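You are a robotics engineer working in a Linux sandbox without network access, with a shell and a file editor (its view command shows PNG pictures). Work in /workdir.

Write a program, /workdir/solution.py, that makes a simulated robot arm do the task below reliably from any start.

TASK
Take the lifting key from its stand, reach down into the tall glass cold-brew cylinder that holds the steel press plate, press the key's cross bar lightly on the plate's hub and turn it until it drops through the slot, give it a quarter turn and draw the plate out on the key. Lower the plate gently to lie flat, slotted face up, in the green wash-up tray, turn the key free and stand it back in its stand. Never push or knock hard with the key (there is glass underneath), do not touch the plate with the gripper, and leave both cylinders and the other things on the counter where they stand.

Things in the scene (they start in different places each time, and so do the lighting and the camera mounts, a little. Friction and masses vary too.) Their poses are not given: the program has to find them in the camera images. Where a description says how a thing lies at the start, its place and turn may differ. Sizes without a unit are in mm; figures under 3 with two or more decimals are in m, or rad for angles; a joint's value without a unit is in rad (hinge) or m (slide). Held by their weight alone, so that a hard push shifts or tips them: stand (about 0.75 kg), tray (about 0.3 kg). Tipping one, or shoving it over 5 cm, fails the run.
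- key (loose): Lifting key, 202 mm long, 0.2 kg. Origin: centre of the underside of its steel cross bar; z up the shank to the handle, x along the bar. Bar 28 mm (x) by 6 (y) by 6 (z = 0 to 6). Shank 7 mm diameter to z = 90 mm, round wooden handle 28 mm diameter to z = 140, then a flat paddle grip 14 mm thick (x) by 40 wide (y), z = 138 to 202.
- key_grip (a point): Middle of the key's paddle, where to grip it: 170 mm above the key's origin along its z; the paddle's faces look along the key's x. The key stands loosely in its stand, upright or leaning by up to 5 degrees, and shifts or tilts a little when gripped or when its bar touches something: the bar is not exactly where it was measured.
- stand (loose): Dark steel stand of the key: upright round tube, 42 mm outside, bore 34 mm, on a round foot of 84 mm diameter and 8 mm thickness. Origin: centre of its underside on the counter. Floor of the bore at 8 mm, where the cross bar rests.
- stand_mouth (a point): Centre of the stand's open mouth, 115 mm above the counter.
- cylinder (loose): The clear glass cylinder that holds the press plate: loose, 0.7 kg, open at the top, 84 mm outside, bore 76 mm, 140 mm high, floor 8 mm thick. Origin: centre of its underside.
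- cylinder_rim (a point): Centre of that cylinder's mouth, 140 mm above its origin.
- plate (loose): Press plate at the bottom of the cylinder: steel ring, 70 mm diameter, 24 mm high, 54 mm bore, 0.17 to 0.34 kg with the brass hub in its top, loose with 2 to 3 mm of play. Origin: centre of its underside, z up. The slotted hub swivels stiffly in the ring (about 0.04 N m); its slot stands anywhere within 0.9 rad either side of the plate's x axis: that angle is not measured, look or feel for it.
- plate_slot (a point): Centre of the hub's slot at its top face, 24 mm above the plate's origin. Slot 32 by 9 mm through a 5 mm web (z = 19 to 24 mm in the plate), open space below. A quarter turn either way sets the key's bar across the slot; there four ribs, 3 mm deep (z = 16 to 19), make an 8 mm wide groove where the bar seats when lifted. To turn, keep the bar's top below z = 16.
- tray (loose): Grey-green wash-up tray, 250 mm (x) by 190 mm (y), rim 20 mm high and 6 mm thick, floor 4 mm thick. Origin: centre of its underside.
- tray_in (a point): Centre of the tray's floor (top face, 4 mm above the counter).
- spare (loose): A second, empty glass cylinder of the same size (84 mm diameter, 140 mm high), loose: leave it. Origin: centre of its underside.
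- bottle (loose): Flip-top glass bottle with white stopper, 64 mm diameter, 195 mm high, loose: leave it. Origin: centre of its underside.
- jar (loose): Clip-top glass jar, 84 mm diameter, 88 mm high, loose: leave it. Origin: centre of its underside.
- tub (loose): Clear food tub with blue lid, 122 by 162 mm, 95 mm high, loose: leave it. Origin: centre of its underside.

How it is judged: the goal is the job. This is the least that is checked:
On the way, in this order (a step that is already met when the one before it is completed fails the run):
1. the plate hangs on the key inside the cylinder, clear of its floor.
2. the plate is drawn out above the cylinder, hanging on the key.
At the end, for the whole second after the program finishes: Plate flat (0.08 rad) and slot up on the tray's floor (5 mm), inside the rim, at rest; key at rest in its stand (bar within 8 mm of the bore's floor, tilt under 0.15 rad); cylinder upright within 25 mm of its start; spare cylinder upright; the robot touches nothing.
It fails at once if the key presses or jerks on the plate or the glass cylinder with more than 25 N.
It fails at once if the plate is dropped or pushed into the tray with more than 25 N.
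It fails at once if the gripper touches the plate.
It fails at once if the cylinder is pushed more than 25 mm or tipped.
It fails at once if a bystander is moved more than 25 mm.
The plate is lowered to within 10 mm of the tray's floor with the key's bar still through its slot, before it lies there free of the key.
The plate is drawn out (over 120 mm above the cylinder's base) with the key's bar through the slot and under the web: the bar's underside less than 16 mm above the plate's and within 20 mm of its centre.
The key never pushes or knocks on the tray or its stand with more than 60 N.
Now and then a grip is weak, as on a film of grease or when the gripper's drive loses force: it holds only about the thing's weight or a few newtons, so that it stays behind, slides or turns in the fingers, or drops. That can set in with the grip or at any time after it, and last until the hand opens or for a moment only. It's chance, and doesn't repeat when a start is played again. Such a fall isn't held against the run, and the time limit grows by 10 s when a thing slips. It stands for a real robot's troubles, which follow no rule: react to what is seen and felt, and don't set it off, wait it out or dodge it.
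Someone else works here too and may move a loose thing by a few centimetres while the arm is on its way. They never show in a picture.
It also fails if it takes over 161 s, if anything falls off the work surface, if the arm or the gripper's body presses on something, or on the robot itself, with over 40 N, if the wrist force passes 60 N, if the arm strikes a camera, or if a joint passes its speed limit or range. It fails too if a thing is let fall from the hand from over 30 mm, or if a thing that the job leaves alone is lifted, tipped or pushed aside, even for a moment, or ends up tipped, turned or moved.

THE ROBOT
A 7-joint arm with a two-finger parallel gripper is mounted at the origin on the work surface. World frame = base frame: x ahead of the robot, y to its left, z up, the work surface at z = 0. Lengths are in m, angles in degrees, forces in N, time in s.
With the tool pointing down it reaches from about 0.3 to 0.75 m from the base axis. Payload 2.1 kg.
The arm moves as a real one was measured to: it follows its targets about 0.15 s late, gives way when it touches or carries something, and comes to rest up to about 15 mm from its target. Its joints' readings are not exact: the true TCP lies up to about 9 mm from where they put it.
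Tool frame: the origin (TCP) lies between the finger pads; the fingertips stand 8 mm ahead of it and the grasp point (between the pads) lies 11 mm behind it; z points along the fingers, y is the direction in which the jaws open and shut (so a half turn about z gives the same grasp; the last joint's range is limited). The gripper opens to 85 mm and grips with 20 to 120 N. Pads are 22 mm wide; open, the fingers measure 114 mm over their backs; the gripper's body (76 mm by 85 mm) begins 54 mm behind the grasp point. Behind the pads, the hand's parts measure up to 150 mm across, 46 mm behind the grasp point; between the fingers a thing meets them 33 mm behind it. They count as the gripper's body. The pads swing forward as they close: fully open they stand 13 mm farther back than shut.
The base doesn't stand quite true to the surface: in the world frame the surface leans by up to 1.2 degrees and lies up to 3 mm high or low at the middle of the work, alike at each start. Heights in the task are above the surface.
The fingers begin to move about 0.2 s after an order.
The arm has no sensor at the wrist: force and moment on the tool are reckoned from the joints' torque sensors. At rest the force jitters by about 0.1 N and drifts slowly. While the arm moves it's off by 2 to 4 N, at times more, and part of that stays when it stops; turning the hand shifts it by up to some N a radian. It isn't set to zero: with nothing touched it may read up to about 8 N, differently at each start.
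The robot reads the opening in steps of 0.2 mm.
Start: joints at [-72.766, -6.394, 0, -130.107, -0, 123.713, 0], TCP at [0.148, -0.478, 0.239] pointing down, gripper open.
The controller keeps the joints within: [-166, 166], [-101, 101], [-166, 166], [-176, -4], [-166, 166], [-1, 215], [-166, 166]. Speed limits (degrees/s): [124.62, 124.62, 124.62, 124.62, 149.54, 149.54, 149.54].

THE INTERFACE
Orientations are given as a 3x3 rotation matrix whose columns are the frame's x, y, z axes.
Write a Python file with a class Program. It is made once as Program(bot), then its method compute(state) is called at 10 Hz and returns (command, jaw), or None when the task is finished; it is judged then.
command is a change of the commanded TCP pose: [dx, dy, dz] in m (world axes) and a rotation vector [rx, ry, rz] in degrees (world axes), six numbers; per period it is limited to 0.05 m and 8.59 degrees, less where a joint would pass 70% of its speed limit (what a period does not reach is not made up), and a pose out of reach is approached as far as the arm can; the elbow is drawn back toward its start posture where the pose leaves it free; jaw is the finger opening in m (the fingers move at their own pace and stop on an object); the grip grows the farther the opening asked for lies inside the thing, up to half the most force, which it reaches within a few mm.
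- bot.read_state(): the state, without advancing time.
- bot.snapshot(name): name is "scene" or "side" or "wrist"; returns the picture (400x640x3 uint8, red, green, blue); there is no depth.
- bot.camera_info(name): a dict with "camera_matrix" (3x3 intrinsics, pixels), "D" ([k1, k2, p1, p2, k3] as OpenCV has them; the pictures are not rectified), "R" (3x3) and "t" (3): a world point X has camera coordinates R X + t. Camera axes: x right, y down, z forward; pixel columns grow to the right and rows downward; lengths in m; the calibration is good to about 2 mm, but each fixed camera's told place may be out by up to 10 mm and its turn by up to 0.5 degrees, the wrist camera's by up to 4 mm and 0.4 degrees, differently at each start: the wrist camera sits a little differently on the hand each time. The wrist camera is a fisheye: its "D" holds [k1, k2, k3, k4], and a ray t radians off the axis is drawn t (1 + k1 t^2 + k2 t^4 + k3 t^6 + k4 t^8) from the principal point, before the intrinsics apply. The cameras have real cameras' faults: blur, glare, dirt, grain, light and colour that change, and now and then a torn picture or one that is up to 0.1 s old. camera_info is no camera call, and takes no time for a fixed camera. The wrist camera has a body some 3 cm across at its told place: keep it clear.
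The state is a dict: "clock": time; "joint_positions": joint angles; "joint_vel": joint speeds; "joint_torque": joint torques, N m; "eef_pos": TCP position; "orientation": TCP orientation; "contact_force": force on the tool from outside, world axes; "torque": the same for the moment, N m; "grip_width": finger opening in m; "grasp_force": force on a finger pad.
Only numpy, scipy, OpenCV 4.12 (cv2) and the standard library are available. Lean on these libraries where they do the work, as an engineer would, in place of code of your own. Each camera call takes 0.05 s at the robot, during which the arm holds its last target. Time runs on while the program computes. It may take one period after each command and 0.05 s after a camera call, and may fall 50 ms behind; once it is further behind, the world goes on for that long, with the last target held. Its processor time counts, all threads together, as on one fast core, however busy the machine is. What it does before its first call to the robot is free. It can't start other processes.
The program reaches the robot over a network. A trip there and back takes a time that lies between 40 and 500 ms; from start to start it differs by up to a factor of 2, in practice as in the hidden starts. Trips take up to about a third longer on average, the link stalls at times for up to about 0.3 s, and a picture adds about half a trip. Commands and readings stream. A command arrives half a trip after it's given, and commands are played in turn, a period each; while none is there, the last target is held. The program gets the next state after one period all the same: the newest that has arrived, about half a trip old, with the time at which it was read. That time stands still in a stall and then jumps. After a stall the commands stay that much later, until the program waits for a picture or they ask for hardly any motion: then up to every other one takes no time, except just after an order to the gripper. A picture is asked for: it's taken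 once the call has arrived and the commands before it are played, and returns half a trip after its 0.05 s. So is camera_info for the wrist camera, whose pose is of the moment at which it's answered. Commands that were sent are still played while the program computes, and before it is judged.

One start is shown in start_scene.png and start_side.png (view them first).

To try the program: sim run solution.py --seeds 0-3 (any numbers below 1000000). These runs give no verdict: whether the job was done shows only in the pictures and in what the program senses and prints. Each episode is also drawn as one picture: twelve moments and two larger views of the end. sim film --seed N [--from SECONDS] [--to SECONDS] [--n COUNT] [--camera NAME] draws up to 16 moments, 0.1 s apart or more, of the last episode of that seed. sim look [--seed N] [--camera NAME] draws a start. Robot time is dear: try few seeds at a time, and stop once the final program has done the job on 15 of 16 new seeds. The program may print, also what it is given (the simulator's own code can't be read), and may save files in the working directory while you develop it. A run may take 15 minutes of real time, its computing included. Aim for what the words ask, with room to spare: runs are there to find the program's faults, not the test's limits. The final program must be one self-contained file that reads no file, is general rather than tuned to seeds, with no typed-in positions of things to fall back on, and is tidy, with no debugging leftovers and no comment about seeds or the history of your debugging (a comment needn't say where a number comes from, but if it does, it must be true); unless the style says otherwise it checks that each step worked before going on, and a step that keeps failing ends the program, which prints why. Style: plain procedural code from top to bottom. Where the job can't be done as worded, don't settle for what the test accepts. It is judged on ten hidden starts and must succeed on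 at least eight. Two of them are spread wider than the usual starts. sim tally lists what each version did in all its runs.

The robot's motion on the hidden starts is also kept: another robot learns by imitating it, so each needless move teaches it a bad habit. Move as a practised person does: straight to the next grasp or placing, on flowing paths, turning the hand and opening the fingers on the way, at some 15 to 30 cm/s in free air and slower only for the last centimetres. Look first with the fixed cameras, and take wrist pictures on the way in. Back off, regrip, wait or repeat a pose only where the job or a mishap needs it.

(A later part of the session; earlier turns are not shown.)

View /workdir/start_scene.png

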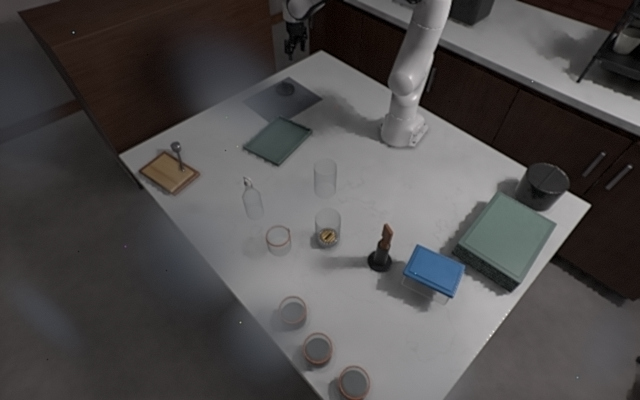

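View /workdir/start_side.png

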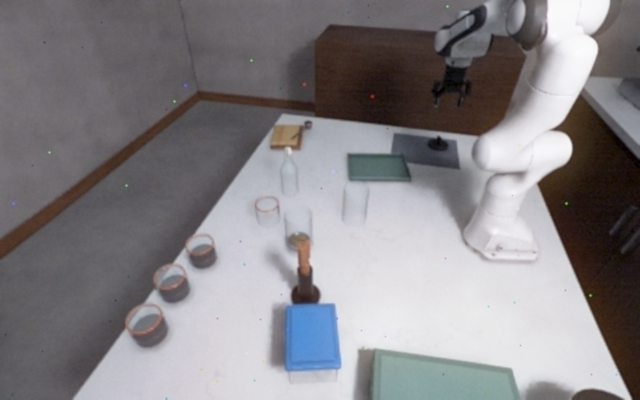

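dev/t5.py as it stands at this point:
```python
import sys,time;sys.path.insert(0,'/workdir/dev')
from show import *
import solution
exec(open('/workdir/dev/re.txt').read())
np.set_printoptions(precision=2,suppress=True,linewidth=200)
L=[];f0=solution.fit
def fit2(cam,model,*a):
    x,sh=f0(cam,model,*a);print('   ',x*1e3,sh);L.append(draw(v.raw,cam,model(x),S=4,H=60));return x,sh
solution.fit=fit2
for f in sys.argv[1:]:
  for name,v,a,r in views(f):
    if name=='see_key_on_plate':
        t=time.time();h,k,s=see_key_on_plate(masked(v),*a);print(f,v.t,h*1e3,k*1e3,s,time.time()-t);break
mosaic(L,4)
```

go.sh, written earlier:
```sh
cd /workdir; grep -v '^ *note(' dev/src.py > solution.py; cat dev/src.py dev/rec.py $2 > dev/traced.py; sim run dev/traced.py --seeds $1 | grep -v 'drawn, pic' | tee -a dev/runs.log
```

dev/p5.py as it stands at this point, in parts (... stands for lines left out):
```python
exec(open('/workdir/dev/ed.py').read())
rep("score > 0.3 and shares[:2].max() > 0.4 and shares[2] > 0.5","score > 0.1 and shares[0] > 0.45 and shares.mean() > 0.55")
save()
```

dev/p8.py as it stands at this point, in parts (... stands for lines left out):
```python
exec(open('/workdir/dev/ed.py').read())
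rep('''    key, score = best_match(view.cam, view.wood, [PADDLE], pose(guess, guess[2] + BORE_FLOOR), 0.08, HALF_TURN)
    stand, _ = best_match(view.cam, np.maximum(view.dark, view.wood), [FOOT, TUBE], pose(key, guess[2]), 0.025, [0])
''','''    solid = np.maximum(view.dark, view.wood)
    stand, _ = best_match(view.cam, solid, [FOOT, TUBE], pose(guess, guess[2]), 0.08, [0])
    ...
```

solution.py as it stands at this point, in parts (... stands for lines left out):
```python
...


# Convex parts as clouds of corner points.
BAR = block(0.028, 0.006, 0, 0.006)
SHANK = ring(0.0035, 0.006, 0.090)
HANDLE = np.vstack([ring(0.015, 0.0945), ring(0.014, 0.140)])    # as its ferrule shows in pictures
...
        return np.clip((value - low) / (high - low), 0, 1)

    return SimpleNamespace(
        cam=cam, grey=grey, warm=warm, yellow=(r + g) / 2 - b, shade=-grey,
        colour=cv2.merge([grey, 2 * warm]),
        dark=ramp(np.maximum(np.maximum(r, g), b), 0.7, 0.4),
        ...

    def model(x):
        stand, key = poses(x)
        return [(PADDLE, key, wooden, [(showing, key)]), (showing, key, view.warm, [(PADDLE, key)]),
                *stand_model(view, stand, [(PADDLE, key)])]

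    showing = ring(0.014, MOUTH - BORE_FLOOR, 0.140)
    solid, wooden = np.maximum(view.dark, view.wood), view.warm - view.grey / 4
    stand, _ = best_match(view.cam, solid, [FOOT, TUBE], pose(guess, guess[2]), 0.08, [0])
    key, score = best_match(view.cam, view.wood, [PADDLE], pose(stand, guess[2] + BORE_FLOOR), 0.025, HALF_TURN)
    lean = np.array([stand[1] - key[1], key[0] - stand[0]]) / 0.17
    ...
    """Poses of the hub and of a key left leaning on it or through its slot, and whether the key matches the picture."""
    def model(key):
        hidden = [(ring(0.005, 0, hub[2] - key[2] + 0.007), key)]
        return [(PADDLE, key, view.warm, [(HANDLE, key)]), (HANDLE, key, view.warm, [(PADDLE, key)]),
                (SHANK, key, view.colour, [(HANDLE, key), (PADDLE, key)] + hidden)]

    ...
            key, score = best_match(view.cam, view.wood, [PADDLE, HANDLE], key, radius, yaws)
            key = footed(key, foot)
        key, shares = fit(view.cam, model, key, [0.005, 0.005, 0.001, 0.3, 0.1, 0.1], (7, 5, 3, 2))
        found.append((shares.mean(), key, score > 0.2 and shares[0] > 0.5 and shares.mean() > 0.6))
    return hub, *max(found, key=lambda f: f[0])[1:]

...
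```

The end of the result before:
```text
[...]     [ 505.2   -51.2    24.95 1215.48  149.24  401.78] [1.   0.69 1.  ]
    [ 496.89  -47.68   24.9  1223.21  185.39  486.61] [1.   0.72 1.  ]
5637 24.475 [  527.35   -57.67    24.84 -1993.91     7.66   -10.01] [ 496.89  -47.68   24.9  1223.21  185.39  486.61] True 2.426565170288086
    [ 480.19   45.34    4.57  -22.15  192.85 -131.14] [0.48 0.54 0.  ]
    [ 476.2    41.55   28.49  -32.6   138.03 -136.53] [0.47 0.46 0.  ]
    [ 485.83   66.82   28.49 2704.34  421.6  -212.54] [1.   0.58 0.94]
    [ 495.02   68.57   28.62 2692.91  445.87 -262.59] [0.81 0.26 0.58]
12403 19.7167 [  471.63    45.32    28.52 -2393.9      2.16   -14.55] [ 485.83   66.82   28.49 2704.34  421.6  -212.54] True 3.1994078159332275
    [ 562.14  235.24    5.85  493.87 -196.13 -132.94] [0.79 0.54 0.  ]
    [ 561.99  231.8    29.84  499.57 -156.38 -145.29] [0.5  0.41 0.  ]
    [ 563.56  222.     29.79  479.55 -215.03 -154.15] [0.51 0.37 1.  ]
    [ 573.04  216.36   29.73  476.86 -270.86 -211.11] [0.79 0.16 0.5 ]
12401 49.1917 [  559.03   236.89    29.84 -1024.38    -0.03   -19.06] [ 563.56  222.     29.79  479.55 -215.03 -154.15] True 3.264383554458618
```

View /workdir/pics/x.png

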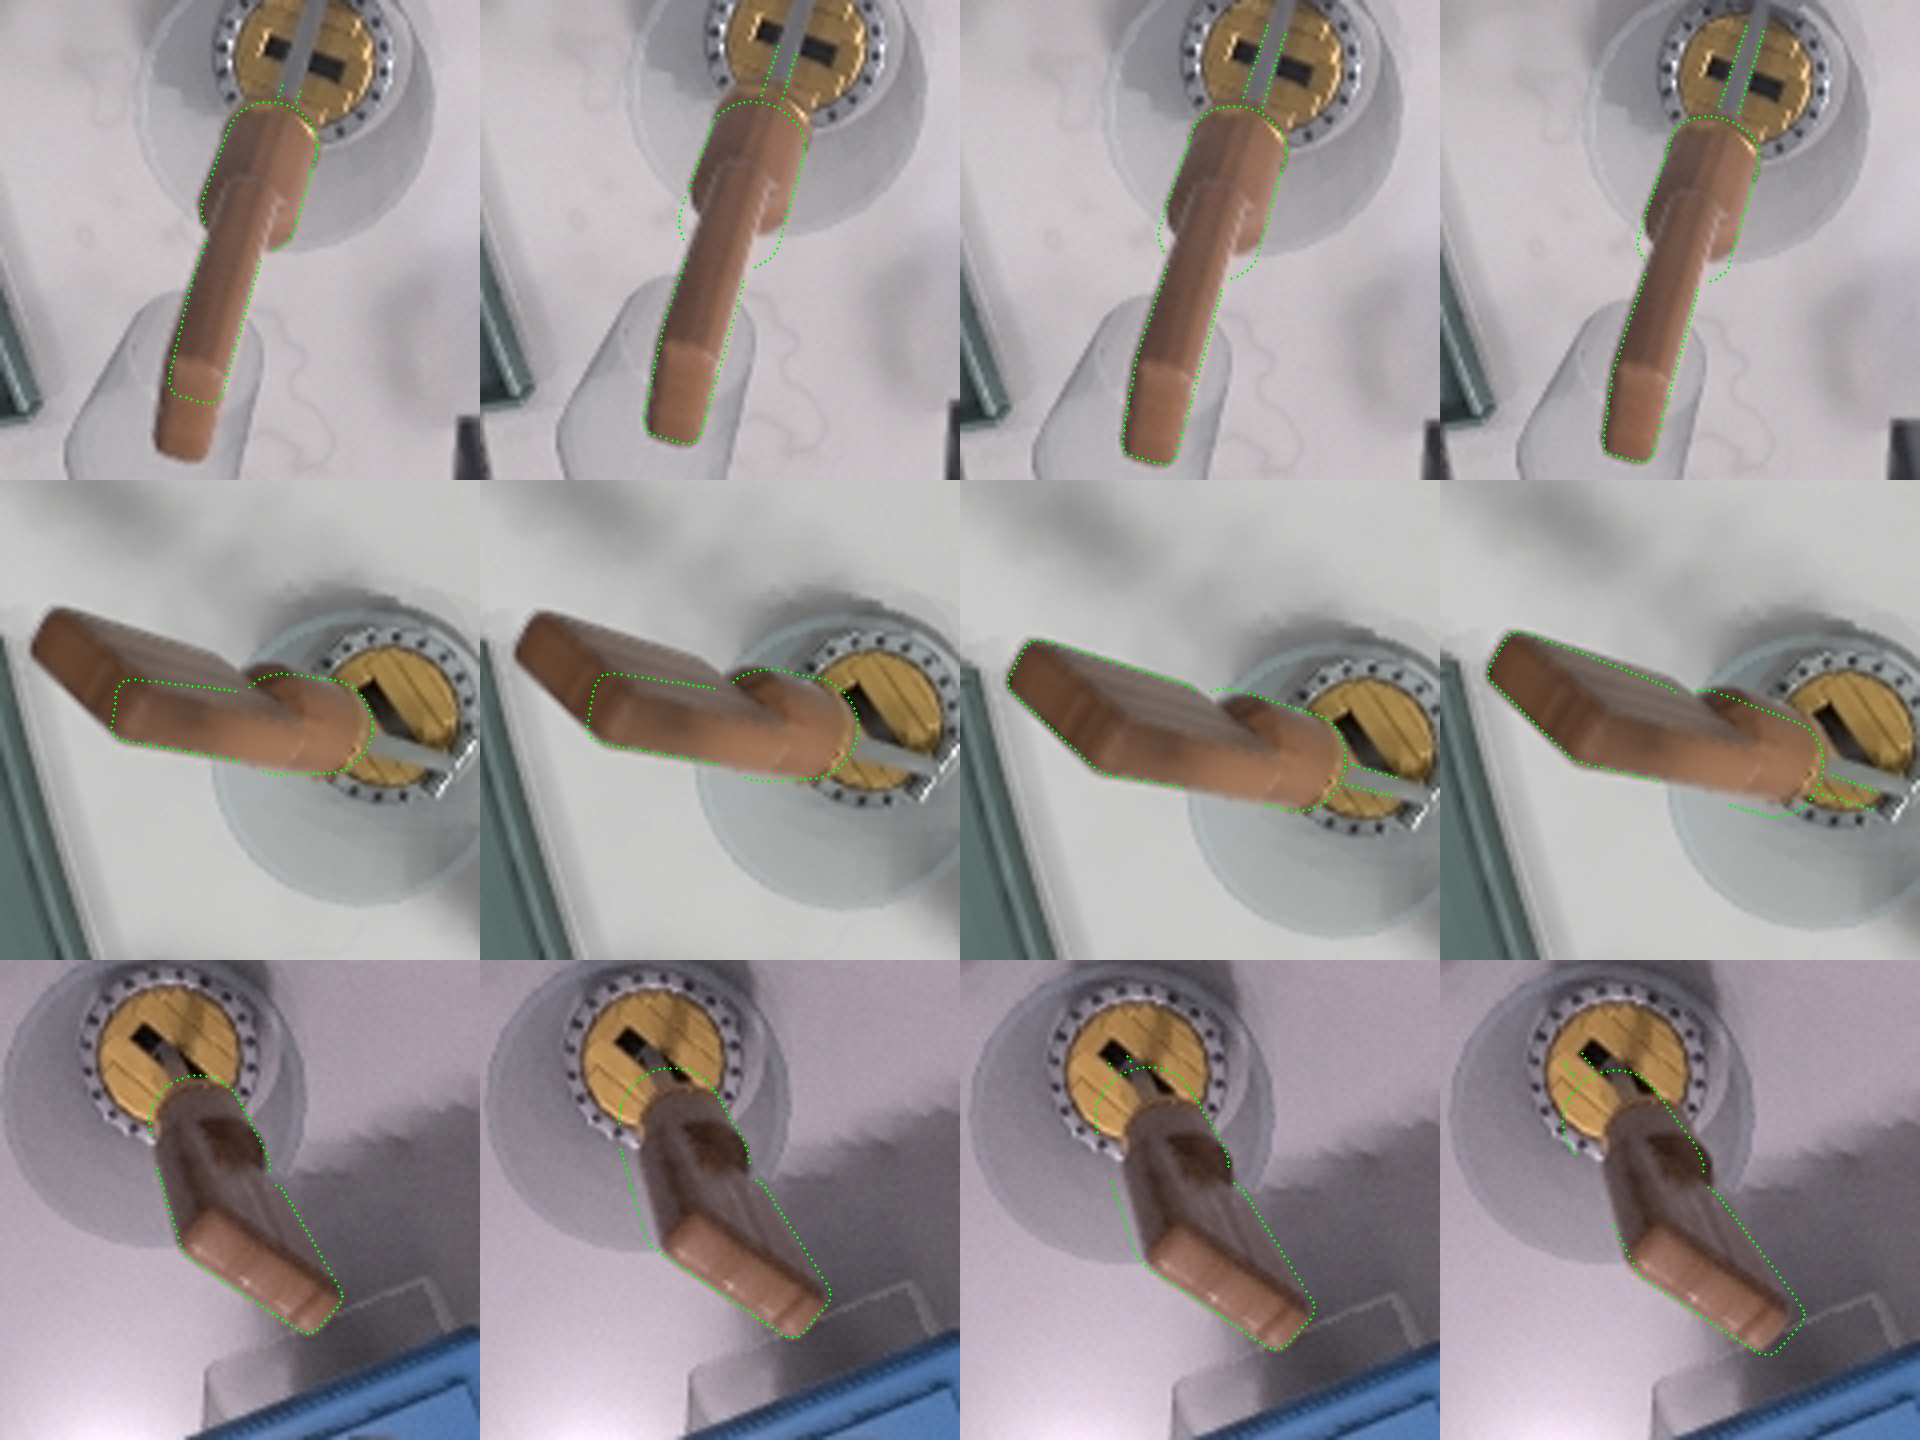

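```bash
cd /workdir && cat > dev/p11.py <<'E'
exec(open('/workdir/dev/ed.py').read())
rep("found.append((shares.mean(), key, score > 0.2 and shares[0] > 0.5 and shares.mean() > 0.6))","found.append((shares @ [1, 1, 0.1], key, score > 0.2 and shares[0] > 0.6 and shares[1] > 0.35))")
rep("[(PADDLE, key, view.warm, [(HANDLE, key)]), (HANDLE, key, view.warm, [(PADDLE, key)]),","[(PADDLE, key, view.wooden, [(HANDLE, key)]), (HANDLE, key, view.colour, [(PADDLE, key)]),")
rep('''    solid, wooden = np.maximum(view.dark, view.wood), view.warm - view.grey / 4
    stand, _ = best_match(view.cam, solid,''','''    stand, _ = best_match(view.cam, np.maximum(view.dark, view.wood),''')
rep("(PADDLE, key, wooden,","(PADDLE, key, view.wooden,")
rep("warm=warm, yellow","warm=warm, wooden=warm - grey / 4, yellow")
rep("BAR = block(0.028, 0.006, 0, 0.006)","BAR = block(0.028, 0.006, 0, 0.006) + [0, 0.0005, 0]    # as it shows, with the side toward the camera in shade")
save()
E
python3 dev/p11.py; grep -v '^ *note(' dev/src.py > solution.py; OMP_NUM_THREADS=1 python3 dev/t5.py 5637 12403 12401 5640| grep -v '^ '
echo '[["insert_key",1,10,6,0.0155],["lay_plate",1,1,8,0.0155],["wrist_turned",2,0,4,0.0142],["turn_under_web",2,25,3,0.0145]]' > dev/scen.json; rm -f dev/lock_*; bash dev/go.sh 13,14,15,16 dev/inj.py
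```

```text
5637 24.475 [  527.35   -57.67    24.84 -1993.91     7.66   -10.01] [ 498.19  -47.97   24.84 1227.34  184.95  476.12] True 1.6755585670471191
12403 19.7167 [  471.63    45.32    28.52 -2393.9      2.16   -14.55] [ 485.89   68.23   28.66 2696.24  434.83 -212.81] True 1.8524558544158936
12401 49.1917 [  559.03   236.89    29.84 -1024.38    -0.03   -19.06] [ 561.25  240.      5.6   492.43 -168.38 -127.71] True 2.2448930740356445
5640 18.6833 [501.53   1.6   32.     0.     6.88 -22.67] [ 512.46  -17.42   31.99  609.43 -539.81  -68.55] False 1.7087340354919434
seed 13: ran (73.51 s, 4.92 s of it while the program computed)
  peaks (forces smoothed over 0.04 s; joint_speed as a share of its limit): {'wrist_N': 8.64, 'joint_speed': 0.54}
  printed:
    /workdir/data/r_17335.pkl
    SCENARIO insert_key 1 10 6 0.0155
    7.4 the key in its stand [586.1 171.1   2.    0.   -2.8 -10.8] [586.4 168.3  10.  580.2 -19.9 -11. ] True err [  4.8   4.8  -2.9  -6.7  20.8 -11.3]
    10.6 grip [  0.3  -0.8   0.2 -13.   -6.4  14.5] 0.013 58.256
    13.9 in hand [-0.2  2.6 -1.5  0.  -9.5 -6.1] 0.934
    13.9 the hub [470.2  37.6  28.8 746.8  -2.8 -10.8] True err [ -9.9   5.    0.2  -0.8 -18.8   6.1]
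    inject at 15.3083
    At 16.6 s: the key has left the fingers.
    20.1 the key on the plate [  470.3    45.4    28.8 -2394.8    -2.8   -10.8] [ 488.4   68.9   28.5 2639.2  437.  -239.4] True err [ 3.9  2.8 -0.4 -0.6  7.9 -4.7]
    25.5 grip [-2.7 10.   1.4  7.7  1.   2.7] 0.013 58.435
    30.5 in hand [ -0.5  -3.4  -0.3   0.  -29.8  -0.2] 0.82
    30.5 the hub [  467.7    42.1    28.5 -2361.2    -2.8   -10.8] True err [-6.8 -6.7 -2.7 -6.6 23.8 17.1]
    34.6 bar [ 0.  -1.2  0.   0.  -8.1 -0.1] 0.759
    34.6 the hub [  473.7    43.3    29.3 -2354.3    -2.8   -10.8] True err [-0.2  1.8  2.   9.8  5.   5.6]
    36.5 feel [-0.2 -0.5  0.7 -0.8 -2.2  0.3] 2.266
    37.3 feel [ 0.  -0.5  4.7 -0.3 -2.1 -0.6] 2.487
    40.7 dropped False [ 2.7  0.1  4.4  1.3 -3.2 -8.4] 7.044 -0.004
    At 40.7 s: the bar does not drop through the slot.
    43.2 bar [ 0.   0.1  0.   0.   0.5 -0. ] 0.828
    43.2 the hub [  473.6    43.5    28.6 -2352.4    -2.8   -10.8] True err [-3.8  2.4  2.7  4.6 -1.4 -1.7]
    45.1 feel [-0.7 -1.3  1.2 -3.1  1.2 -0.2] 5.046
    45.9 feel [-0.6 -1.4  5.1 -2.8  1.  -0.4] 8.554
    49.3 dropped False [  3.5   0.7   4.8   1.1  -1.4 -10.4] 12.816 -0.003
    At 49.3 s: the bar does not drop through the slot.
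    Taking a fresh grip at the stand.
    53.3 bar [-0.1 -0.6  0.   0.  -4.2  0.5] 0.724
    53.3 the stand [591.4 172.3   3.1   0.  -43.8 -49.7] False err [-5.8  6.9 -2.3 -1.   7.2  3.1]
    54.4 bar [-0.  -0.1  0.   0.  -0.9  0.2] 0.724
    54.4 the stand [590.9 172.3   2.5   0.  -43.8 -49.7] False err [-6.   6.7 -2.5 -1.3  6.8  3.6]
    55.5 bar [-0.  -0.   0.   0.  -0.3  0. ] 0.724
    55.5 the stand [590.9 172.4   2.5   0.  -44.  -49.7] False err [-5.9  6.4 -2.6 -1.5  6.1  3.5]
    At 55.5 s: cannot make out the stand.
    Taking a fresh grip at the stand.
    57.3 bar [-0.  -0.   0.   0.  -0.2  0. ] 0.793
    57.3 the stand [590.7 172.7   2.8   0.  -43.8 -49.3] False err [-3.5  1.5 -2.4 -9.6  4.   0.4]
    58.4 bar [-0.  -0.   0.   0.  -0.3  0.1] 0.793
    58.4 the stand [590.8 172.5   2.9   0.  -43.8 -49.3] False err [-3.4  1.3 -2.4 -9.9  3.8  0.3]
    59.5 bar [ 0.  -0.   0.   0.  -0.1 -0. ] 0.793
    59.5 the stand [590.8 172.4   3.    0.  -44.  -49.4] False err [ -3.3   1.1  -2.4 -10.    3.4   0.2]
    At 59.5 s: cannot make out the stand.
    Taking a fresh grip at the stand.
    61.2 bar [ 0.  -0.   0.   0.  -0.1 -0.1] 0.862
    61.2 the stand [590.7 172.4   2.8   0.  -44.  -49.5] False err [ -2.   -0.1  -2.2 -12.    2.7  -2.3]
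    62.3 bar [-0.  -0.   0.   0.  -0.1  0. ] 0.828
    62.3 the stand [590.7 172.4   3.1   0.  -44.  -49.5] False err [ -2.   -0.2  -2.2 -12.1   2.5  -2.3]
    63.4 bar [ 0.   0.   0.   0.   0.1 -0. ] 0.862
    63.4 the stand [590.7 172.4   3.1   0.  -44.1 -49.5] False err [ -2.   -0.3  -2.2 -12.2   2.1  -2.4]
    At 63.4 s: cannot make out the stand.
    Taking a fresh grip at the stand.
    65.3 bar [-0.  -0.   0.   0.  -0.2  0. ] 0.828
    65.3 the stand [590.7 172.5   2.9   0.  -44.2 -49.3] False err [ -1.3  -0.2  -2.1 -11.1   2.   -4.1]
    66.3 bar [ 0. -0.  0.  0. -0. -0.] 0.828
    66.3 the stand [590.7 172.5   3.    0.  -44.2 -49.2] False err [ -1.2  -0.3  -2.1 -11.    1.8  -4.1]
    67.5 bar [ 0. -0.  0.  0. -0. -0.] 0.828
    67.5 the stand [590.7 172.4   3.    0.  -44.3 -49.2] False err [ -1.2  -0.3  -2.1 -11.    1.7  -4.1]
    At 67.5 s: cannot make out the stand.
    Taking a fresh grip at the stand.
    69.4 bar [ 0.  -0.   0.   0.  -0.1 -0. ] 0.828
    69.4 the stand [590.7 172.5   2.9   0.  -44.  -49.2] False err [-0.8 -0.3 -2.  -2.9  1.6 -5.1]
    70.5 bar [-0.   0.   0.   0.   0.   0.1] 0.828
    70.5 the stand [590.7 172.5   3.    0.  -44.  -49. ] False err [-0.8 -0.4 -2.  -2.9  1.6 -5.1]
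    71.8 bar [ 0. -0.  0.  0. -0. -0.] 0.828
    71.8 the stand [590.7 172.5   2.9   0.  -44.  -49.1] False err [-0.8 -0.4 -2.  -2.8  1.5 -5.2]
    At 71.8 s: cannot make out the stand.
    Stopped: too many mishaps.
seed 14: ran (95.54 s, 4.68 s of it while the program computed)
  peaks (forces smoothed over 0.04 s; joint_speed as a share of its limit): {'wrist_N': 6.67, 'joint_speed': 0.42}
  printed:
    /workdir/data/r_17337.pkl
    SCENARIO wrist_turned 2 0 4 0.0142
    7.7 the key in its stand [609.3 122.3   2.9   0.   -1.3 -18.5] [ 608.9  118.9   10.9 2767.   -20.5  -18.4] True err [  6.6   3.9  -3.2  -5.1  18.2 -17.3]
    10.8 grip [-4.2  1.3  0.4 -1.5 -3.9 22.5] 0.013 58.396
    14.2 in hand [  1.    6.6  -1.4   0.   10.7 -12.1] 0.946
    14.2 the hub [  560.    237.9    30.  -1020.4    -1.3   -18.5] True err [-3.2 12.3 -0.7 -5.5 -6.9  4.7]
    16.9 bar [-1.   0.5  0.   0.   3.3  6.7] 0.929
    16.9 the hub [  559.1   240.1    30.9 -1046.1    -1.3   -18.5] True err [-1.9 -2.4 -1.6  1.3 -8.1 -0.7]
    18.8 feel [-0.7  0.1  7.1 -1.7  1.5 -1. ] 5.15
    inject at 18.75
    20.1 dropped True [  0.5   0.4   3.5 188.5  -2.3  -5.4] 0.064 0.003
    24.2 the slot [  559.9   235.7    33.5 -1021.4    -1.3   -18.5] True err [ -0.6  -2.   -0.2   1.6 -19.8  -3.1]
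    24.4 miss along/across 2.698 0.688 91.083
    25.6 homed [ 0.7  0.8 -1.  -4.7 -0.  -0.6]
    28.1 the plate askew [  568.2   222.4    53.  -1173.2   -20.6   -17.7] True err [-0.4  0.8 -2.5 -1.3  8.6  4.7]
    28.2 in key frame [ 0.  16.8 10.6  0.   0.   0. ]
    31.7 the slot [  563.7   236.3    33.5 -1045.     -1.3   -18.5] True err [ 2.8  1.5  2.4 -2.2 14.   1.5]
    31.9 miss along/across 1.256 0.343 88.775
    33.4 homed [ 0.1 -0.4 -1.4  5.1 -2.9  4.8]
    35.9 the plate seated [  563.7   237.2    52.8 -1083.4   -18.3   -11.4] True err [-0.2  0.2 -2.7 -1.4 -3.2  9.4]
    36.0 in key frame [-0.5 -0.9 11.   0.   0.   0. ]
    41.5 the tray [ 389.1 -370.6    1.5 2908.7    0.     0. ] True err [ -5.6  -0.4   1.9  -8.  -14.7 -13.4]
    41.5 hanging [  -0.2    2.5   11.  1542.4    0.     0. ]
    44.5 feel [ 2.6 -2.9 -0.7  3.8  1.7  3.5] 4.235
    45.4 feel [ 2.9 -2.9  3.1  2.8  2.7  1.4] 9.772
    48.9 the slot [  388.   -365.4    19.6 -1095.5    -1.3   -18.5] True err [  0.4   0.4   0.  -13.9  11.7   3.8]
    49.0 miss along/across -8.86 -0.367 0.054
    51.9 homed [ 0.4 -0.9  0.8 -0.5  1.2 -0.4]
    54.1 bar [-1.4 -0.3  0.   0.  -2.1  9.6] 0.964
    54.1 the plate resting [  385.8  -366.     22.4 -1088.3    -1.3   -18.5] True err [-1.5  3.3  1.2 -0.6  1.3 -4. ]
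    59.4 bar [-0.1 -0.9  0.   0.  -6.2  0.8] 0.714
    59.4 the stand [612.2 121.2   3.    0.   13.4 -15.1] False err [-7.8  2.9 -4.6 -5.1  9.7  0.9]
    60.8 bar [-0.1 -0.1  0.   0.  -0.6  0.4] 0.679
    60.8 in hand [-2.6  5.9 -1.3  0.   4.4  6.5] 0.744
    60.8 the stand [611.7 121.1   3.3   0.   13.7 -24.8] False err [-7.3  1.6 -4.7 -4.4  5.5 -0.3]
    62.1 bar [-0.1 -0.1  0.   0.  -0.9  0.5] 0.643
    62.1 in hand [-2.6  5.9 -1.4  0.   4.4  6.6] 0.793
    62.1 the stand [611.4 121.    3.4   0.    8.3 -25.2] False err [-7.   0.4 -4.8 -3.9  1.8 -1.3]
    At 62.1 s: cannot make out the stand.
    64.1 bar [-0.2 -0.1  0.   0.  -0.7  1.7] 0.857
    64.1 the stand [611.2 121.    3.5   0.    8.2 -19.9] False err [-3.9 -4.3 -3.8  2.4 -6.1 -7.2]
    65.4 bar [-0.   0.   0.   0.   0.1  0.2] 0.893
    65.4 the stand [611.2 121.3   3.5   0.    8.1 -24.7] False err [-3.6 -5.  -3.8  2.8 -8.3 -7.7]
    66.7 bar [-0. -0.  0.  0. -0.  0.] 0.893
    66.7 the stand [611.1 121.8   3.2   0.   13.3 -19.7] False err [-3.6 -5.1 -3.9  2.8 -8.6 -7.7]
    At 66.7 s: cannot make out the stand.
    68.8 bar [-0.   0.   0.   0.   0.1  0.1] 0.857
    68.8 the stand [611.  121.6   3.5   0.   14.3 -15.1] False err [ -2.6  -1.7  -2.2   3.9  -5.9 -10.6]
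    70.0 bar [ 0.  -0.   0.   0.  -0.1 -0. ] 0.857
    70.0 the stand [610.9 121.7   3.5   0.   18.9  -0.1] False err [ -2.6  -1.7  -2.3   3.1  -6.  -10.5]
    71.3 bar [ 0.  -0.   0.   0.  -0.1 -0. ] 0.857
    71.3 the stand [610.9 121.8   3.6   0.   18.8  -0.2] False err [ -2.6  -1.7  -2.3   2.4  -6.1 -10.4]
    At 71.3 s: cannot make out the stand.
    73.4 bar [-0.  -0.   0.   0.  -0.2  0.2] 0.857
    73.4 the stand [611.3 121.9   3.3   0.   14.1 -14.7] False err [ -1.1  -0.4  -1.8   0.4  -4.3 -11.8]
    74.6 bar [ 0.   0.   0.   0.   0.3 -0.1] 0.857
    74.6 the stand [611.  122.    3.    0.   23.8   5. ] False err [ -1.1  -0.3  -1.8  -0.   -4.3 -11.8]
    75.9 bar [-0.  -0.   0.   0.  -0.1  0.2] 0.857
    75.9 the stand [611.  122.    3.1   0.   18.7   0.1] False err [ -1.1  -0.3  -1.8  -0.4  -4.3 -11.7]
    At 75.9 s: cannot make out the stand.
    78.0 bar [ 0.   0.   0.   0.   0.1 -0.1] 0.857
    78.0 the stand [611.1 121.9   3.4   0.   18.8  -5.3] False err [ -0.1   0.1  -1.8  -0.3  -3.4 -12.2]
    79.2 bar [ 0.   0.   0.   0.   0.1 -0.2] 0.857
    79.2 the stand [611.  121.8   3.2   0.   19.1  -0.2] False err [ -0.1   0.2  -1.8  -0.3  -3.4 -12.2]
    80.4 bar [-0.  -0.   0.   0.  -0.1  0.1] 0.893
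    80.4 the stand [611.  121.8   3.3   0.   19.1  -5. ] False err [ -0.1   0.2  -1.8  -0.3  -3.3 -12.2]
    At 80.4 s: cannot make out the stand.
    82.5 bar [ 0.   0.   0.   0.   0.1 -0. ] 0.857
    82.5 the stand [611.1 121.7   3.4   0.   13.5 -24.6] False err [ -0.1   0.1  -1.8  -0.1  -3.  -12.1]
    83.7 bar [-0. -0.  0.  0. -0.  0.] 0.857
    83.7 the stand [611.  121.8   3.2   0.   19.   -0.2] False err [ -0.1   0.1  -1.8  -0.1  -3.  -12.1]
    84.9 bar [-0. -0.  0.  0. -0.  0.] 0.857
    84.9 the stand [611.1 121.9   3.2   0.   13.4 -24.7] False err [ -0.1   0.1  -1.8  -0.1  -3.  -12.1]
    At 84.9 s: cannot make out the stand.
    87.0 bar [-0. -0.  0.  0. -0.  0.] 0.857
    87.0 the stand [611.  121.8   3.3   0.   19.1  -0.2] False err [ -0.    0.   -1.8  -0.   -2.8 -12. ]
    88.2 bar [ 0.  0.  0.  0.  0. -0.] 0.821
    88.2 the stand [611.  121.9   3.1   0.   18.9   0.1] False err [ -0.1   0.   -1.8  -0.   -2.8 -12. ]
    89.5 bar [ 0.   0.   0.   0.   0.  -0.1] 0.821
    89.5 the stand [611.  121.8   3.2   0.   18.6  -5.1] False err [ -0.    0.1  -1.8  -0.   -2.8 -12. ]
    At 89.5 s: cannot make out the stand.
    91.5 bar [-0. -0.  0.  0. -0.  0.] 0.857
    91.5 the stand [611.  121.8   3.1   0.   18.8   0. ] False err [ -0.    0.   -1.8  -0.   -2.7 -12. ]
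    92.7 bar [-0.  -0.   0.   0.  -0.   0.1] 0.893
    92.7 the stand [611.  121.8   3.3   0.   18.8  -0.3] False err [ -0.    0.   -1.8   0.   -2.7 -12. ]
    93.9 bar [ 0.   0.   0.   0.   0.  -0.1] 0.821
    93.9 the stand [611.  121.8   3.3   0.   18.8  -5.1] False err [ -0.    0.   -1.8  -0.   -2.7 -12. ]
    At 93.9 s: cannot make out the stand.
    Stopped: too many mishaps.
seed 15: ran (92.1 s, 5.42 s of it while the program computed)
  peaks (forces smoothed over 0.04 s; joint_speed as a share of its limit): {'wrist_N': 5.51, 'joint_speed': 0.47}
  printed:
    /workdir/data/r_17339.pkl
    SCENARIO lay_plate 1 1 8 0.0155
    7.8 the key in its stand [602.5 249.1   6.3   0.   16.5 -33.9] [601.2 246.4  14.3 542.6  -9.3 -26.5] True err [-1.9  2.3 -1.3 -6.1 14.9 11.8]
    10.7 grip [ -2.8   1.2  -2.  -16.7  -1.4  -0.5] 0.013 58.28
    14.1 in hand [ 4.1  5.3  0.7  0.  -5.4 -1.9] 0.898
    14.1 the hub [480.4  49.3  27.8 578.   16.5 -33.9] True err [ -5.8   7.7   0.9   5.2 -12.6   0.2]
    19.2 bar [-0.   0.2  0.   0.   1.1  0. ] 0.821
    19.2 the hub [  477.6    44.5    30.4 -2560.7    16.5   -33.9] True err [-0.3  0.  -2.3  2.4 -8.4  5.5]
    20.9 feel [ 0.4  3.3  6.4 -6.7 14.  -0.5] 6.324
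    22.4 dropped True [  -0.6    0.3    2.9 -106.8   21.4   -0.6] -0.495 0.002
    26.2 the slot [  478.3    46.6    32.2 -2546.     16.5   -33.9] True err [ 1.2  0.9  0.8 -1.  23.5  2.9]
    26.4 miss along/across -0.05 -0.775 -89.235
    28.8 homed [ 0.3  0.2  0.2  1.8 -0.4 -2.7]
    31.0 the plate seated [  476.5    46.7    53.2 -2528.9    29.6   -26.6] True err [-2.1 -0.1 -1.1  1.  -2.  -1. ]
    31.1 in key frame [-0.2  0.5 11.   0.   0.   0. ]
    inject at 31.2583
    At 32.8 s: the key has left the fingers.
    36.8 the key on the plate [  480.     50.4    27.8 -2563.6    16.5   -33.9] [ 481.6   48.6    3.8 2118.1  124.4 -205.7] True err [  0.3  -7.9  -0.8  -5.5 -17.8  -3.8]
    40.8 grip [-0.6  0.3 -0.3  5.9 -4.   8.9] 0.013 58.231
    43.2 in hand [-0.6  4.5  1.2  0.  -0.1  5.6] 0.969
    43.2 the slot [  476.1    52.3    27.9 -2442.8    16.5   -33.9] True err [ 2.8  5.4  1.1 -4.  29.5 10. ]
    43.4 miss along/across 7.351 -1.621 -82.858
    46.9 homed [ 0.5 -0.4  0.4 -0.7 -1.1 -0.1]
    49.1 the plate seated [  474.5    51.8    47.  -2417.8    46.8   -26.7] True err [-1.4  0.4 -2.9  1.6  0.8 -2.8]
    49.2 in key frame [ 0.3 -0.4 11.   0.   0.   0. ]
    53.2 the tray [ 546.2 -231.3   -4.1  199.3    0.     0. ] True err [-10.2  -7.7  -6.1  12.1 -24.2  14.1]
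    53.4 hanging [  -2.    -1.5   11.  1581.4    0.     0. ]
    55.8 feel [ 2.2 -0.5  9.5 -1.1 -0.1 -3.2] 5.906
    59.4 the slot [ 544.1 -234.5   24.3  707.9   16.5  -33.9] True err [ 1.9 -2.7 -0.3  5.1 -1.3 -6.2]
    59.8 miss along/across -4.742 4.003 178.885
    60.9 homed [-0.4  1.4  1.6 -1.4  3.6  2.6]
    62.8 bar [ -0.8  -2.    0.    0.  -13.1   5.3] 1.0
    62.8 the plate resting [ 541.3 -231.7   28.9  675.    16.5  -33.9] True err [-0.2  4.6  2.7 -4.7 14.4  3.7]
    67.1 bar [ 0.2 -0.   0.   0.  -0.2 -1.6] 1.0
    67.1 the stand [599.1 248.1   6.    0.    1.6 -13.9] False err [-7.2 -4.6 -2.8  5.  -5.1  3.3]
    68.1 bar [ 0.   0.   0.   0.   0.1 -0. ] 1.0
    68.1 the stand [599.  249.    5.4   0.    2.2  -4.3] False err [-6.5 -6.2 -3.9  3.7 -9.4  1.8]
    69.1 bar [-0.   0.   0.   0.   0.1  0. ] 1.0
    69.1 the stand [599.  249.    5.3   0.    2.2  -4.2] False err [ -6.   -7.5  -3.9   4.2 -13.1   0.3]
    At 69.1 s: cannot make out the stand.
    70.9 bar [ 0. -0.  0.  0. -0. -0.] 1.0
    70.9 the stand [598.8 249.5   5.7   0.    2.1 -13.5] False err [ -4.1  -5.9  -3.6   6.5 -17.5  -6.6]
    71.8 bar [-0.  -0.   0.   0.  -0.1  0.1] 1.0
    71.8 the stand [598.7 249.9   5.8   0.    2.2 -13.6] False err [ -4.1  -5.7  -3.8   5.2 -17.7  -6.6]
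    72.8 bar [ 0.   0.   0.   0.   0.1 -0.1] 1.0
    72.8 the stand [598.6 249.9   5.8   0.    1.9 -13.8] False err [ -4.   -5.8  -3.9   4.  -17.8  -6.6]
    At 72.8 s: cannot make out the stand.
    74.4 bar [ 0.  -0.   0.   0.  -0.1 -0.1] 1.0
    74.4 the stand [598.8 249.4   5.8   0.    1.9 -13.3] False err [ -3.2  -2.5  -2.    3.9 -15.2 -10. ]
    75.4 bar [ 0.  0.  0.  0.  0. -0.] 1.0
    75.4 the stand [598.6 249.9   5.8   0.    1.6 -13.6] False err [ -3.3  -2.4  -2.    3.2 -15.2  -9.9]
    76.4 bar [-0. -0.  0.  0. -0.  0.] 1.0
    76.4 the stand [598.6 249.8   5.9   0.    1.7 -13.6] False err [ -3.3  -2.4  -2.1   2.5 -15.3  -9.9]
    At 76.4 s: cannot make out the stand.
    78.0 bar [-0.   0.   0.   0.   0.2  0.1] 1.0
    78.0 the stand [598.8 249.7   5.7   0.    1.9  -8.3] False err [ -0.8  -0.6  -1.7   1.4 -13.5 -11.9]
    79.0 bar [ 0.  -0.   0.   0.  -0.1 -0. ] 1.0
    79.0 the stand [598.6 249.8   5.8   0.    1.5  -8.4] False err [ -0.8  -0.5  -1.6   1.  -13.5 -11.9]
    80.0 bar [-0.   0.   0.   0.   0.1  0. ] 1.0
    80.0 the stand [598.6 249.8   5.8   0.    1.5  -8.5] False err [ -0.8  -0.5  -1.6   0.6 -13.5 -11.9]
    At 80.0 s: cannot make out the stand.
    81.6 bar [ 0.  -0.   0.   0.  -0.2 -0.1] 1.0
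    81.6 the stand [598.7 249.8   5.8   0.    1.7  -8.7] False err [ -0.2  -0.1  -1.6  -0.6 -13.  -12.3]
    82.5 bar [ 0.   0.   0.   0.   0.1 -0.1] 1.0
    82.5 the stand [598.7 249.7   5.7   0.    1.9 -13.5] False err [ -0.2  -0.1  -1.6  -0.8 -13.  -12.3]
    83.5 bar [-0.   0.   0.   0.   0.1  0.1] 1.0
    83.5 the stand [598.6 249.8   5.6   0.    1.7  -8.6] False err [ -0.2  -0.1  -1.6  -1.  -13.  -12.3]
    At 83.5 s: cannot make out the stand.
    85.1 bar [-0.  -0.   0.   0.  -0.2  0. ] 1.0
    85.1 the stand [598.6 249.7   5.7   0.    1.9  -8.5] False err [ -0.   -0.   -1.6  -1.1 -12.8 -12.4]
    86.1 bar [-0. -0.  0.  0. -0.  0.] 1.0
    86.1 the stand [598.6 249.7   5.6   0.    2.   -8.6] False err [ -0.   -0.   -1.6  -1.1 -12.8 -12.4]
    87.0 bar [-0.  0.  0.  0.  0.  0.] 1.0
    87.0 the stand [598.6 249.7   5.6   0.    2.   -8.6] False err [ -0.   -0.   -1.6  -1.  -12.8 -12.3]
    At 87.0 s: cannot make out the stand.
    88.6 bar [ 0.   0.   0.   0.   0.1 -0.1] 1.0
    88.6 the stand [598.6 249.7   5.7   0.    1.9  -8.5] False err [ -0.   -0.   -1.6  -0.3 -12.7 -12.3]
    89.6 bar [-0.   0.   0.   0.   0.   0.1] 1.0
    89.6 the stand [598.6 249.7   5.7   0.    1.9  -8.5] False err [ -0.   -0.   -1.6  -0.3 -12.7 -12.3]
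    90.5 bar [ 0.  0.  0.  0.  0. -0.] 1.0
    90.5 the stand [598.6 249.7   5.7   0.    1.9  -8.5] False err [ -0.   -0.   -1.6  -0.3 -12.7 -12.3]
    At 90.5 s: cannot make out the stand.
    Stopped: too many mishaps.
seed 16: ran (82.02 s, 7.12 s of it while the program computed)
  peaks (forces smoothed over 0.04 s; joint_speed as a share of its limit): {'wrist_N': 9.72, 'joint_speed': 0.42}
  printed:
    /workdir/data/r_17345.pkl
    SCENARIO turn_under_web 2 25 3 0.0145
    7.6 the key in its stand [502.5 212.9   0.5   0.   11.5 -14.3] [502.1 212.1   8.5   3.9  10.6 -11.8] True err [ 1.1  3.6 -3.2 -8.5 18.6 -1.2]
    10.4 grip [-1.9  0.3  0.3  0.1 -6.2  9.1] 0.013 58.254
    13.7 in hand [-1.   5.   0.6  0.  41.2  3.9] 0.642
    13.7 slid? [ 0.1  7.  -6.1  0.  51.6  9.1] 0.7
    13.7 the hub [ 472.9   73.2   28.8 1438.4   11.5  -14.3] True err [-9.   5.4  2.2 -1.1 -3.2 -2.3]
    17.7 bar [ 0.3  0.1  0.   0.   0.3 -1.9] 0.857
    17.7 the hub [  475.8    70.6    31.1 -1713.5    11.5   -14.3] True err [  1.7  -1.8  -1.9   5.4 -10.    1.1]
    19.6 feel [ 0.   0.6  7.1 -0.1 -0.8 -1.7] 7.118
    23.1 dropped False [ 2.7  0.4  7.1 -2.8  2.5 -8. ] 9.466 0.003
    At 23.1 s: the bar does not drop through the slot.
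    25.7 in hand [ 0.8  6.1 -0.5  0.  38.7 -0. ] 0.665
    25.7 slid? [ 0.8  7.  -4.2  0.  26.4  5.8] 0.752
    25.7 the hub [  474.4    68.7    32.2 -1683.2    11.5   -14.3] True err [-5.5 -4.3 -1.3  4.4  1.3 12.8]
    28.2 feel [-1.4 -2.2  1.1 -4.3  1.7 -0.2] 5.332
    29.0 feel [-1.3 -1.8  5.1 -3.5  1.8 -0.6] 5.555
    30.7 dropped True [  -0.2    1.3    2.7 -115.2    4.7   -3.8] 0.46 -0.003
    The grip is weak: taking a fresh one.
    32.2 feel [ 1.9  2.2 -1.6 -1.2  8.2  1.4] 3.947
    33.0 feel [ 1.9  2.2  2.3 -1.2  8.2  1.2] 6.832
    34.6 feel [1.3 0.4 3.8 8.1 8.2 2.3] 11.841
    38.0 grip [ 1.6  0.3  2.2 -4.3  0.5 -0.1] 0.0 0.0
    At 38.0 s: no firm grip on the paddle.
    41.9 the key on the plate [  476.9    71.6    28.8 -1703.2    11.5   -14.3] [ 473.2   64.2   28.6 1422.8  -48.1 -188.8] True err [-1.6  5.7 -1.4 -2.8 17.9  3.2]
    46.0 grip [-3.3 -0.3 -0.  -4.7  3.2 -2.4] 0.013 60.908
    49.8 in hand [-3.2 -0.3 -0.4  0.   8.7 12.4] 0.528
    49.8 slid? [ -1.5   6.1 -22.6   0.   18.6  12.8] 0.66
    49.8 the hub [  522.1    54.5    22.9 -1935.8    11.5   -14.3] False err [  3.5  -2.8 -30.2  -1.9 -37.2   6.1]
    51.8 bar [-0.7 -0.5  0.   0.  -3.5  4.4] 0.56
    51.8 in hand [ -1.7   6.1 -22.8   0.   19.5  14.7] 0.655
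    51.8 the hub [  522.6    54.2    23.3 -1901.6    11.5   -14.3] False err [  3.5  -2.8 -30.2  -1.9 -37.2   6.1]
    53.0 bar [-0.7 -0.5  0.   0.  -3.4  4.4] 0.56
    53.0 in hand [ -1.7   6.1 -22.8   0.   19.1  14.6] 0.681
    53.0 the hub [  524.8    53.     25.4 -1745.5    11.5   -14.3] False err [  3.5  -2.8 -30.2  -1.9 -37.2   6.1]
    At 53.0 s: cannot make out the hub.
    55.5 bar [-0.6 -0.6  0.   0.  -4.   4.2] 0.56
    55.5 in hand [ -1.6   5.8 -22.9   0.   17.   14. ] 0.675
    55.5 the hub [ 544.9   77.    18.8 -613.2   11.5  -14.3] False err [ -6.7  -4.1  -2.6  -0.3 -33.6  -0.6]
    56.9 bar [-0.7 -0.5  0.   0.  -3.7  4.6] 0.56
    56.9 in hand [ -1.6   5.9 -22.8   0.   17.9  14. ] 0.677
    56.9 the hub [ 544.8   76.7   19.1 -552.8   11.5  -14.3] False err [ -6.7  -4.   -2.9  -0.5 -33.5  -0.6]
    58.3 bar [-0.7 -0.6  0.   0.  -3.8  4.6] 0.52
    58.3 in hand [ -1.6   5.9 -22.9   0.   17.9  14. ] 0.676
    58.3 the hub [ 545.1   77.2   18.6 -637.3   11.5  -14.3] False err [ -6.7  -4.   -2.9  -0.5 -33.5  -0.7]
    At 58.3 s: cannot make out the hub.
    61.2 bar [-0.7 -0.5  0.   0.  -3.6  4.8] 0.52
    61.2 in hand [ -1.7   6.  -22.8   0.   19.1  14.1] 0.649
    61.2 the hub [  618.6    -4.6    20.5 -3096.9    11.5   -14.3] False err [  0.3   1.5  -4.    1.4 -26.3   3.2]
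    62.7 bar [-0.8 -0.7  0.   0.  -5.   5.2] 0.56
    62.7 in hand [ -1.7   6.  -22.8   0.   18.4  14.2] 0.665
    62.7 the hub [  619.     -5.5    20.3 -3128.     11.5   -14.3] False err [  0.3   1.2  -4.    1.4 -26.4   3.2]
    64.2 bar [-0.8 -0.7  0.   0.  -4.8  5.4] 0.56
    64.2 in hand [ -1.6   6.1 -22.8   0.   19.1  13.9] 0.649
    64.2 the hub [  618.8    -5.3    20.4 -3091.5    11.5   -14.3] False err [  0.3   1.1  -4.    1.5 -26.9   3.1]
    At 64.2 s: cannot make out the hub.
    67.1 bar [-0.7 -0.6  0.   0.  -3.8  4.5] 0.64
    67.1 in hand [ -1.6   6.  -23.    0.   17.9  13.9] 0.691
    67.1 the hub [  548.9    75.9    20.6 -3139.3    11.5   -14.3] False err [ -0.8  -4.5  -2.7   0.9 -35.5   3.7]
    68.3 bar [-0.6 -0.6  0.   0.  -4.   4.2] 0.6
    68.3 in hand [ -1.6   6.  -23.    0.   17.9  13.8] 0.694
    68.3 the hub [  548.7    76.2    20.3 -3004.7    11.5   -14.3] False err [ -0.8  -4.5  -2.7   0.5 -35.5   3.6]
    69.7 bar [-0.6 -0.6  0.   0.  -3.9  4.3] 0.64
    69.7 in hand [ -1.6   6.  -23.    0.   18.4  13.9] 0.718
    69.7 the hub [  548.9    76.3    20.3 -3044.5    11.5   -14.3] False err [ -0.8  -4.1  -2.7   0.4 -35.4   3.6]
    At 69.7 s: cannot make out the hub.
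    72.3 bar [-0.6 -0.6  0.   0.  -3.9  4.2] 0.6
    72.3 in hand [ -1.6   5.9 -22.9   0.   17.9  13.9] 0.668
    72.3 the hub [  530.3    57.4    26.5 -1826.5    11.5   -14.3] False err [  1.   -1.4  -2.5  -1.7 -30.3   0.3]
    73.5 bar [-0.6 -0.6  0.   0.  -4.   4.2] 0.6
    73.5 in hand [ -1.5   6.  -23.    0.   17.5  13.5] 0.683
    73.5 the hub [  550.7    81.     21.6 -3175.5    11.5   -14.3] False err [  0.8  -1.3  -2.9  -1.5 -29.9   0.7]
    74.8 bar [-0.7 -0.6  0.   0.  -3.7  4.4] 0.56
    74.8 in hand [ -1.5   5.9 -22.9   0.   17.7  13.8] 0.698
    74.8 the hub [  550.3    81.3    22.4 -3142.2    11.5   -14.3] False err [  0.8  -1.1  -2.9  -1.4 -29.5   0.7]
    At 74.8 s: cannot make out the hub.
    77.8 bar [-0.8 -0.5  0.   0.  -3.5  5.5] 0.6
    77.8 in hand [ -1.6   5.9 -22.8   0.   18.8  14.3] 0.652
    77.8 the hub [  618.7    -0.8    19.8 -3195.     11.5   -14.3] False err [ -0.5   4.4  -4.1   1.3 -18.5   3.6]
    79.1 bar [-0.9 -0.6  0.   0.  -3.8  5.8] 0.6
    79.1 in hand [ -1.6   6.  -22.9   0.   18.1  13.6] 0.658
    79.1 the hub [  618.5    -1.3    20.7 -3169.8    11.5   -14.3] False err [ -0.5   4.1  -4.    1.2 -18.5   3.6]
    80.3 bar [-0.9 -0.8  0.   0.  -5.1  5.7] 0.56
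    80.3 in hand [ -1.6   5.7 -22.8   0.   17.   13.9] 0.681
    80.3 the hub [  618.7    -1.4    19.9 -3196.3    11.5   -14.3] False err [ -0.5   4.   -4.    1.3 -19.    3.6]
    At 80.3 s: cannot make out the hub.
    Stopped: too many mishaps.
4 run
```

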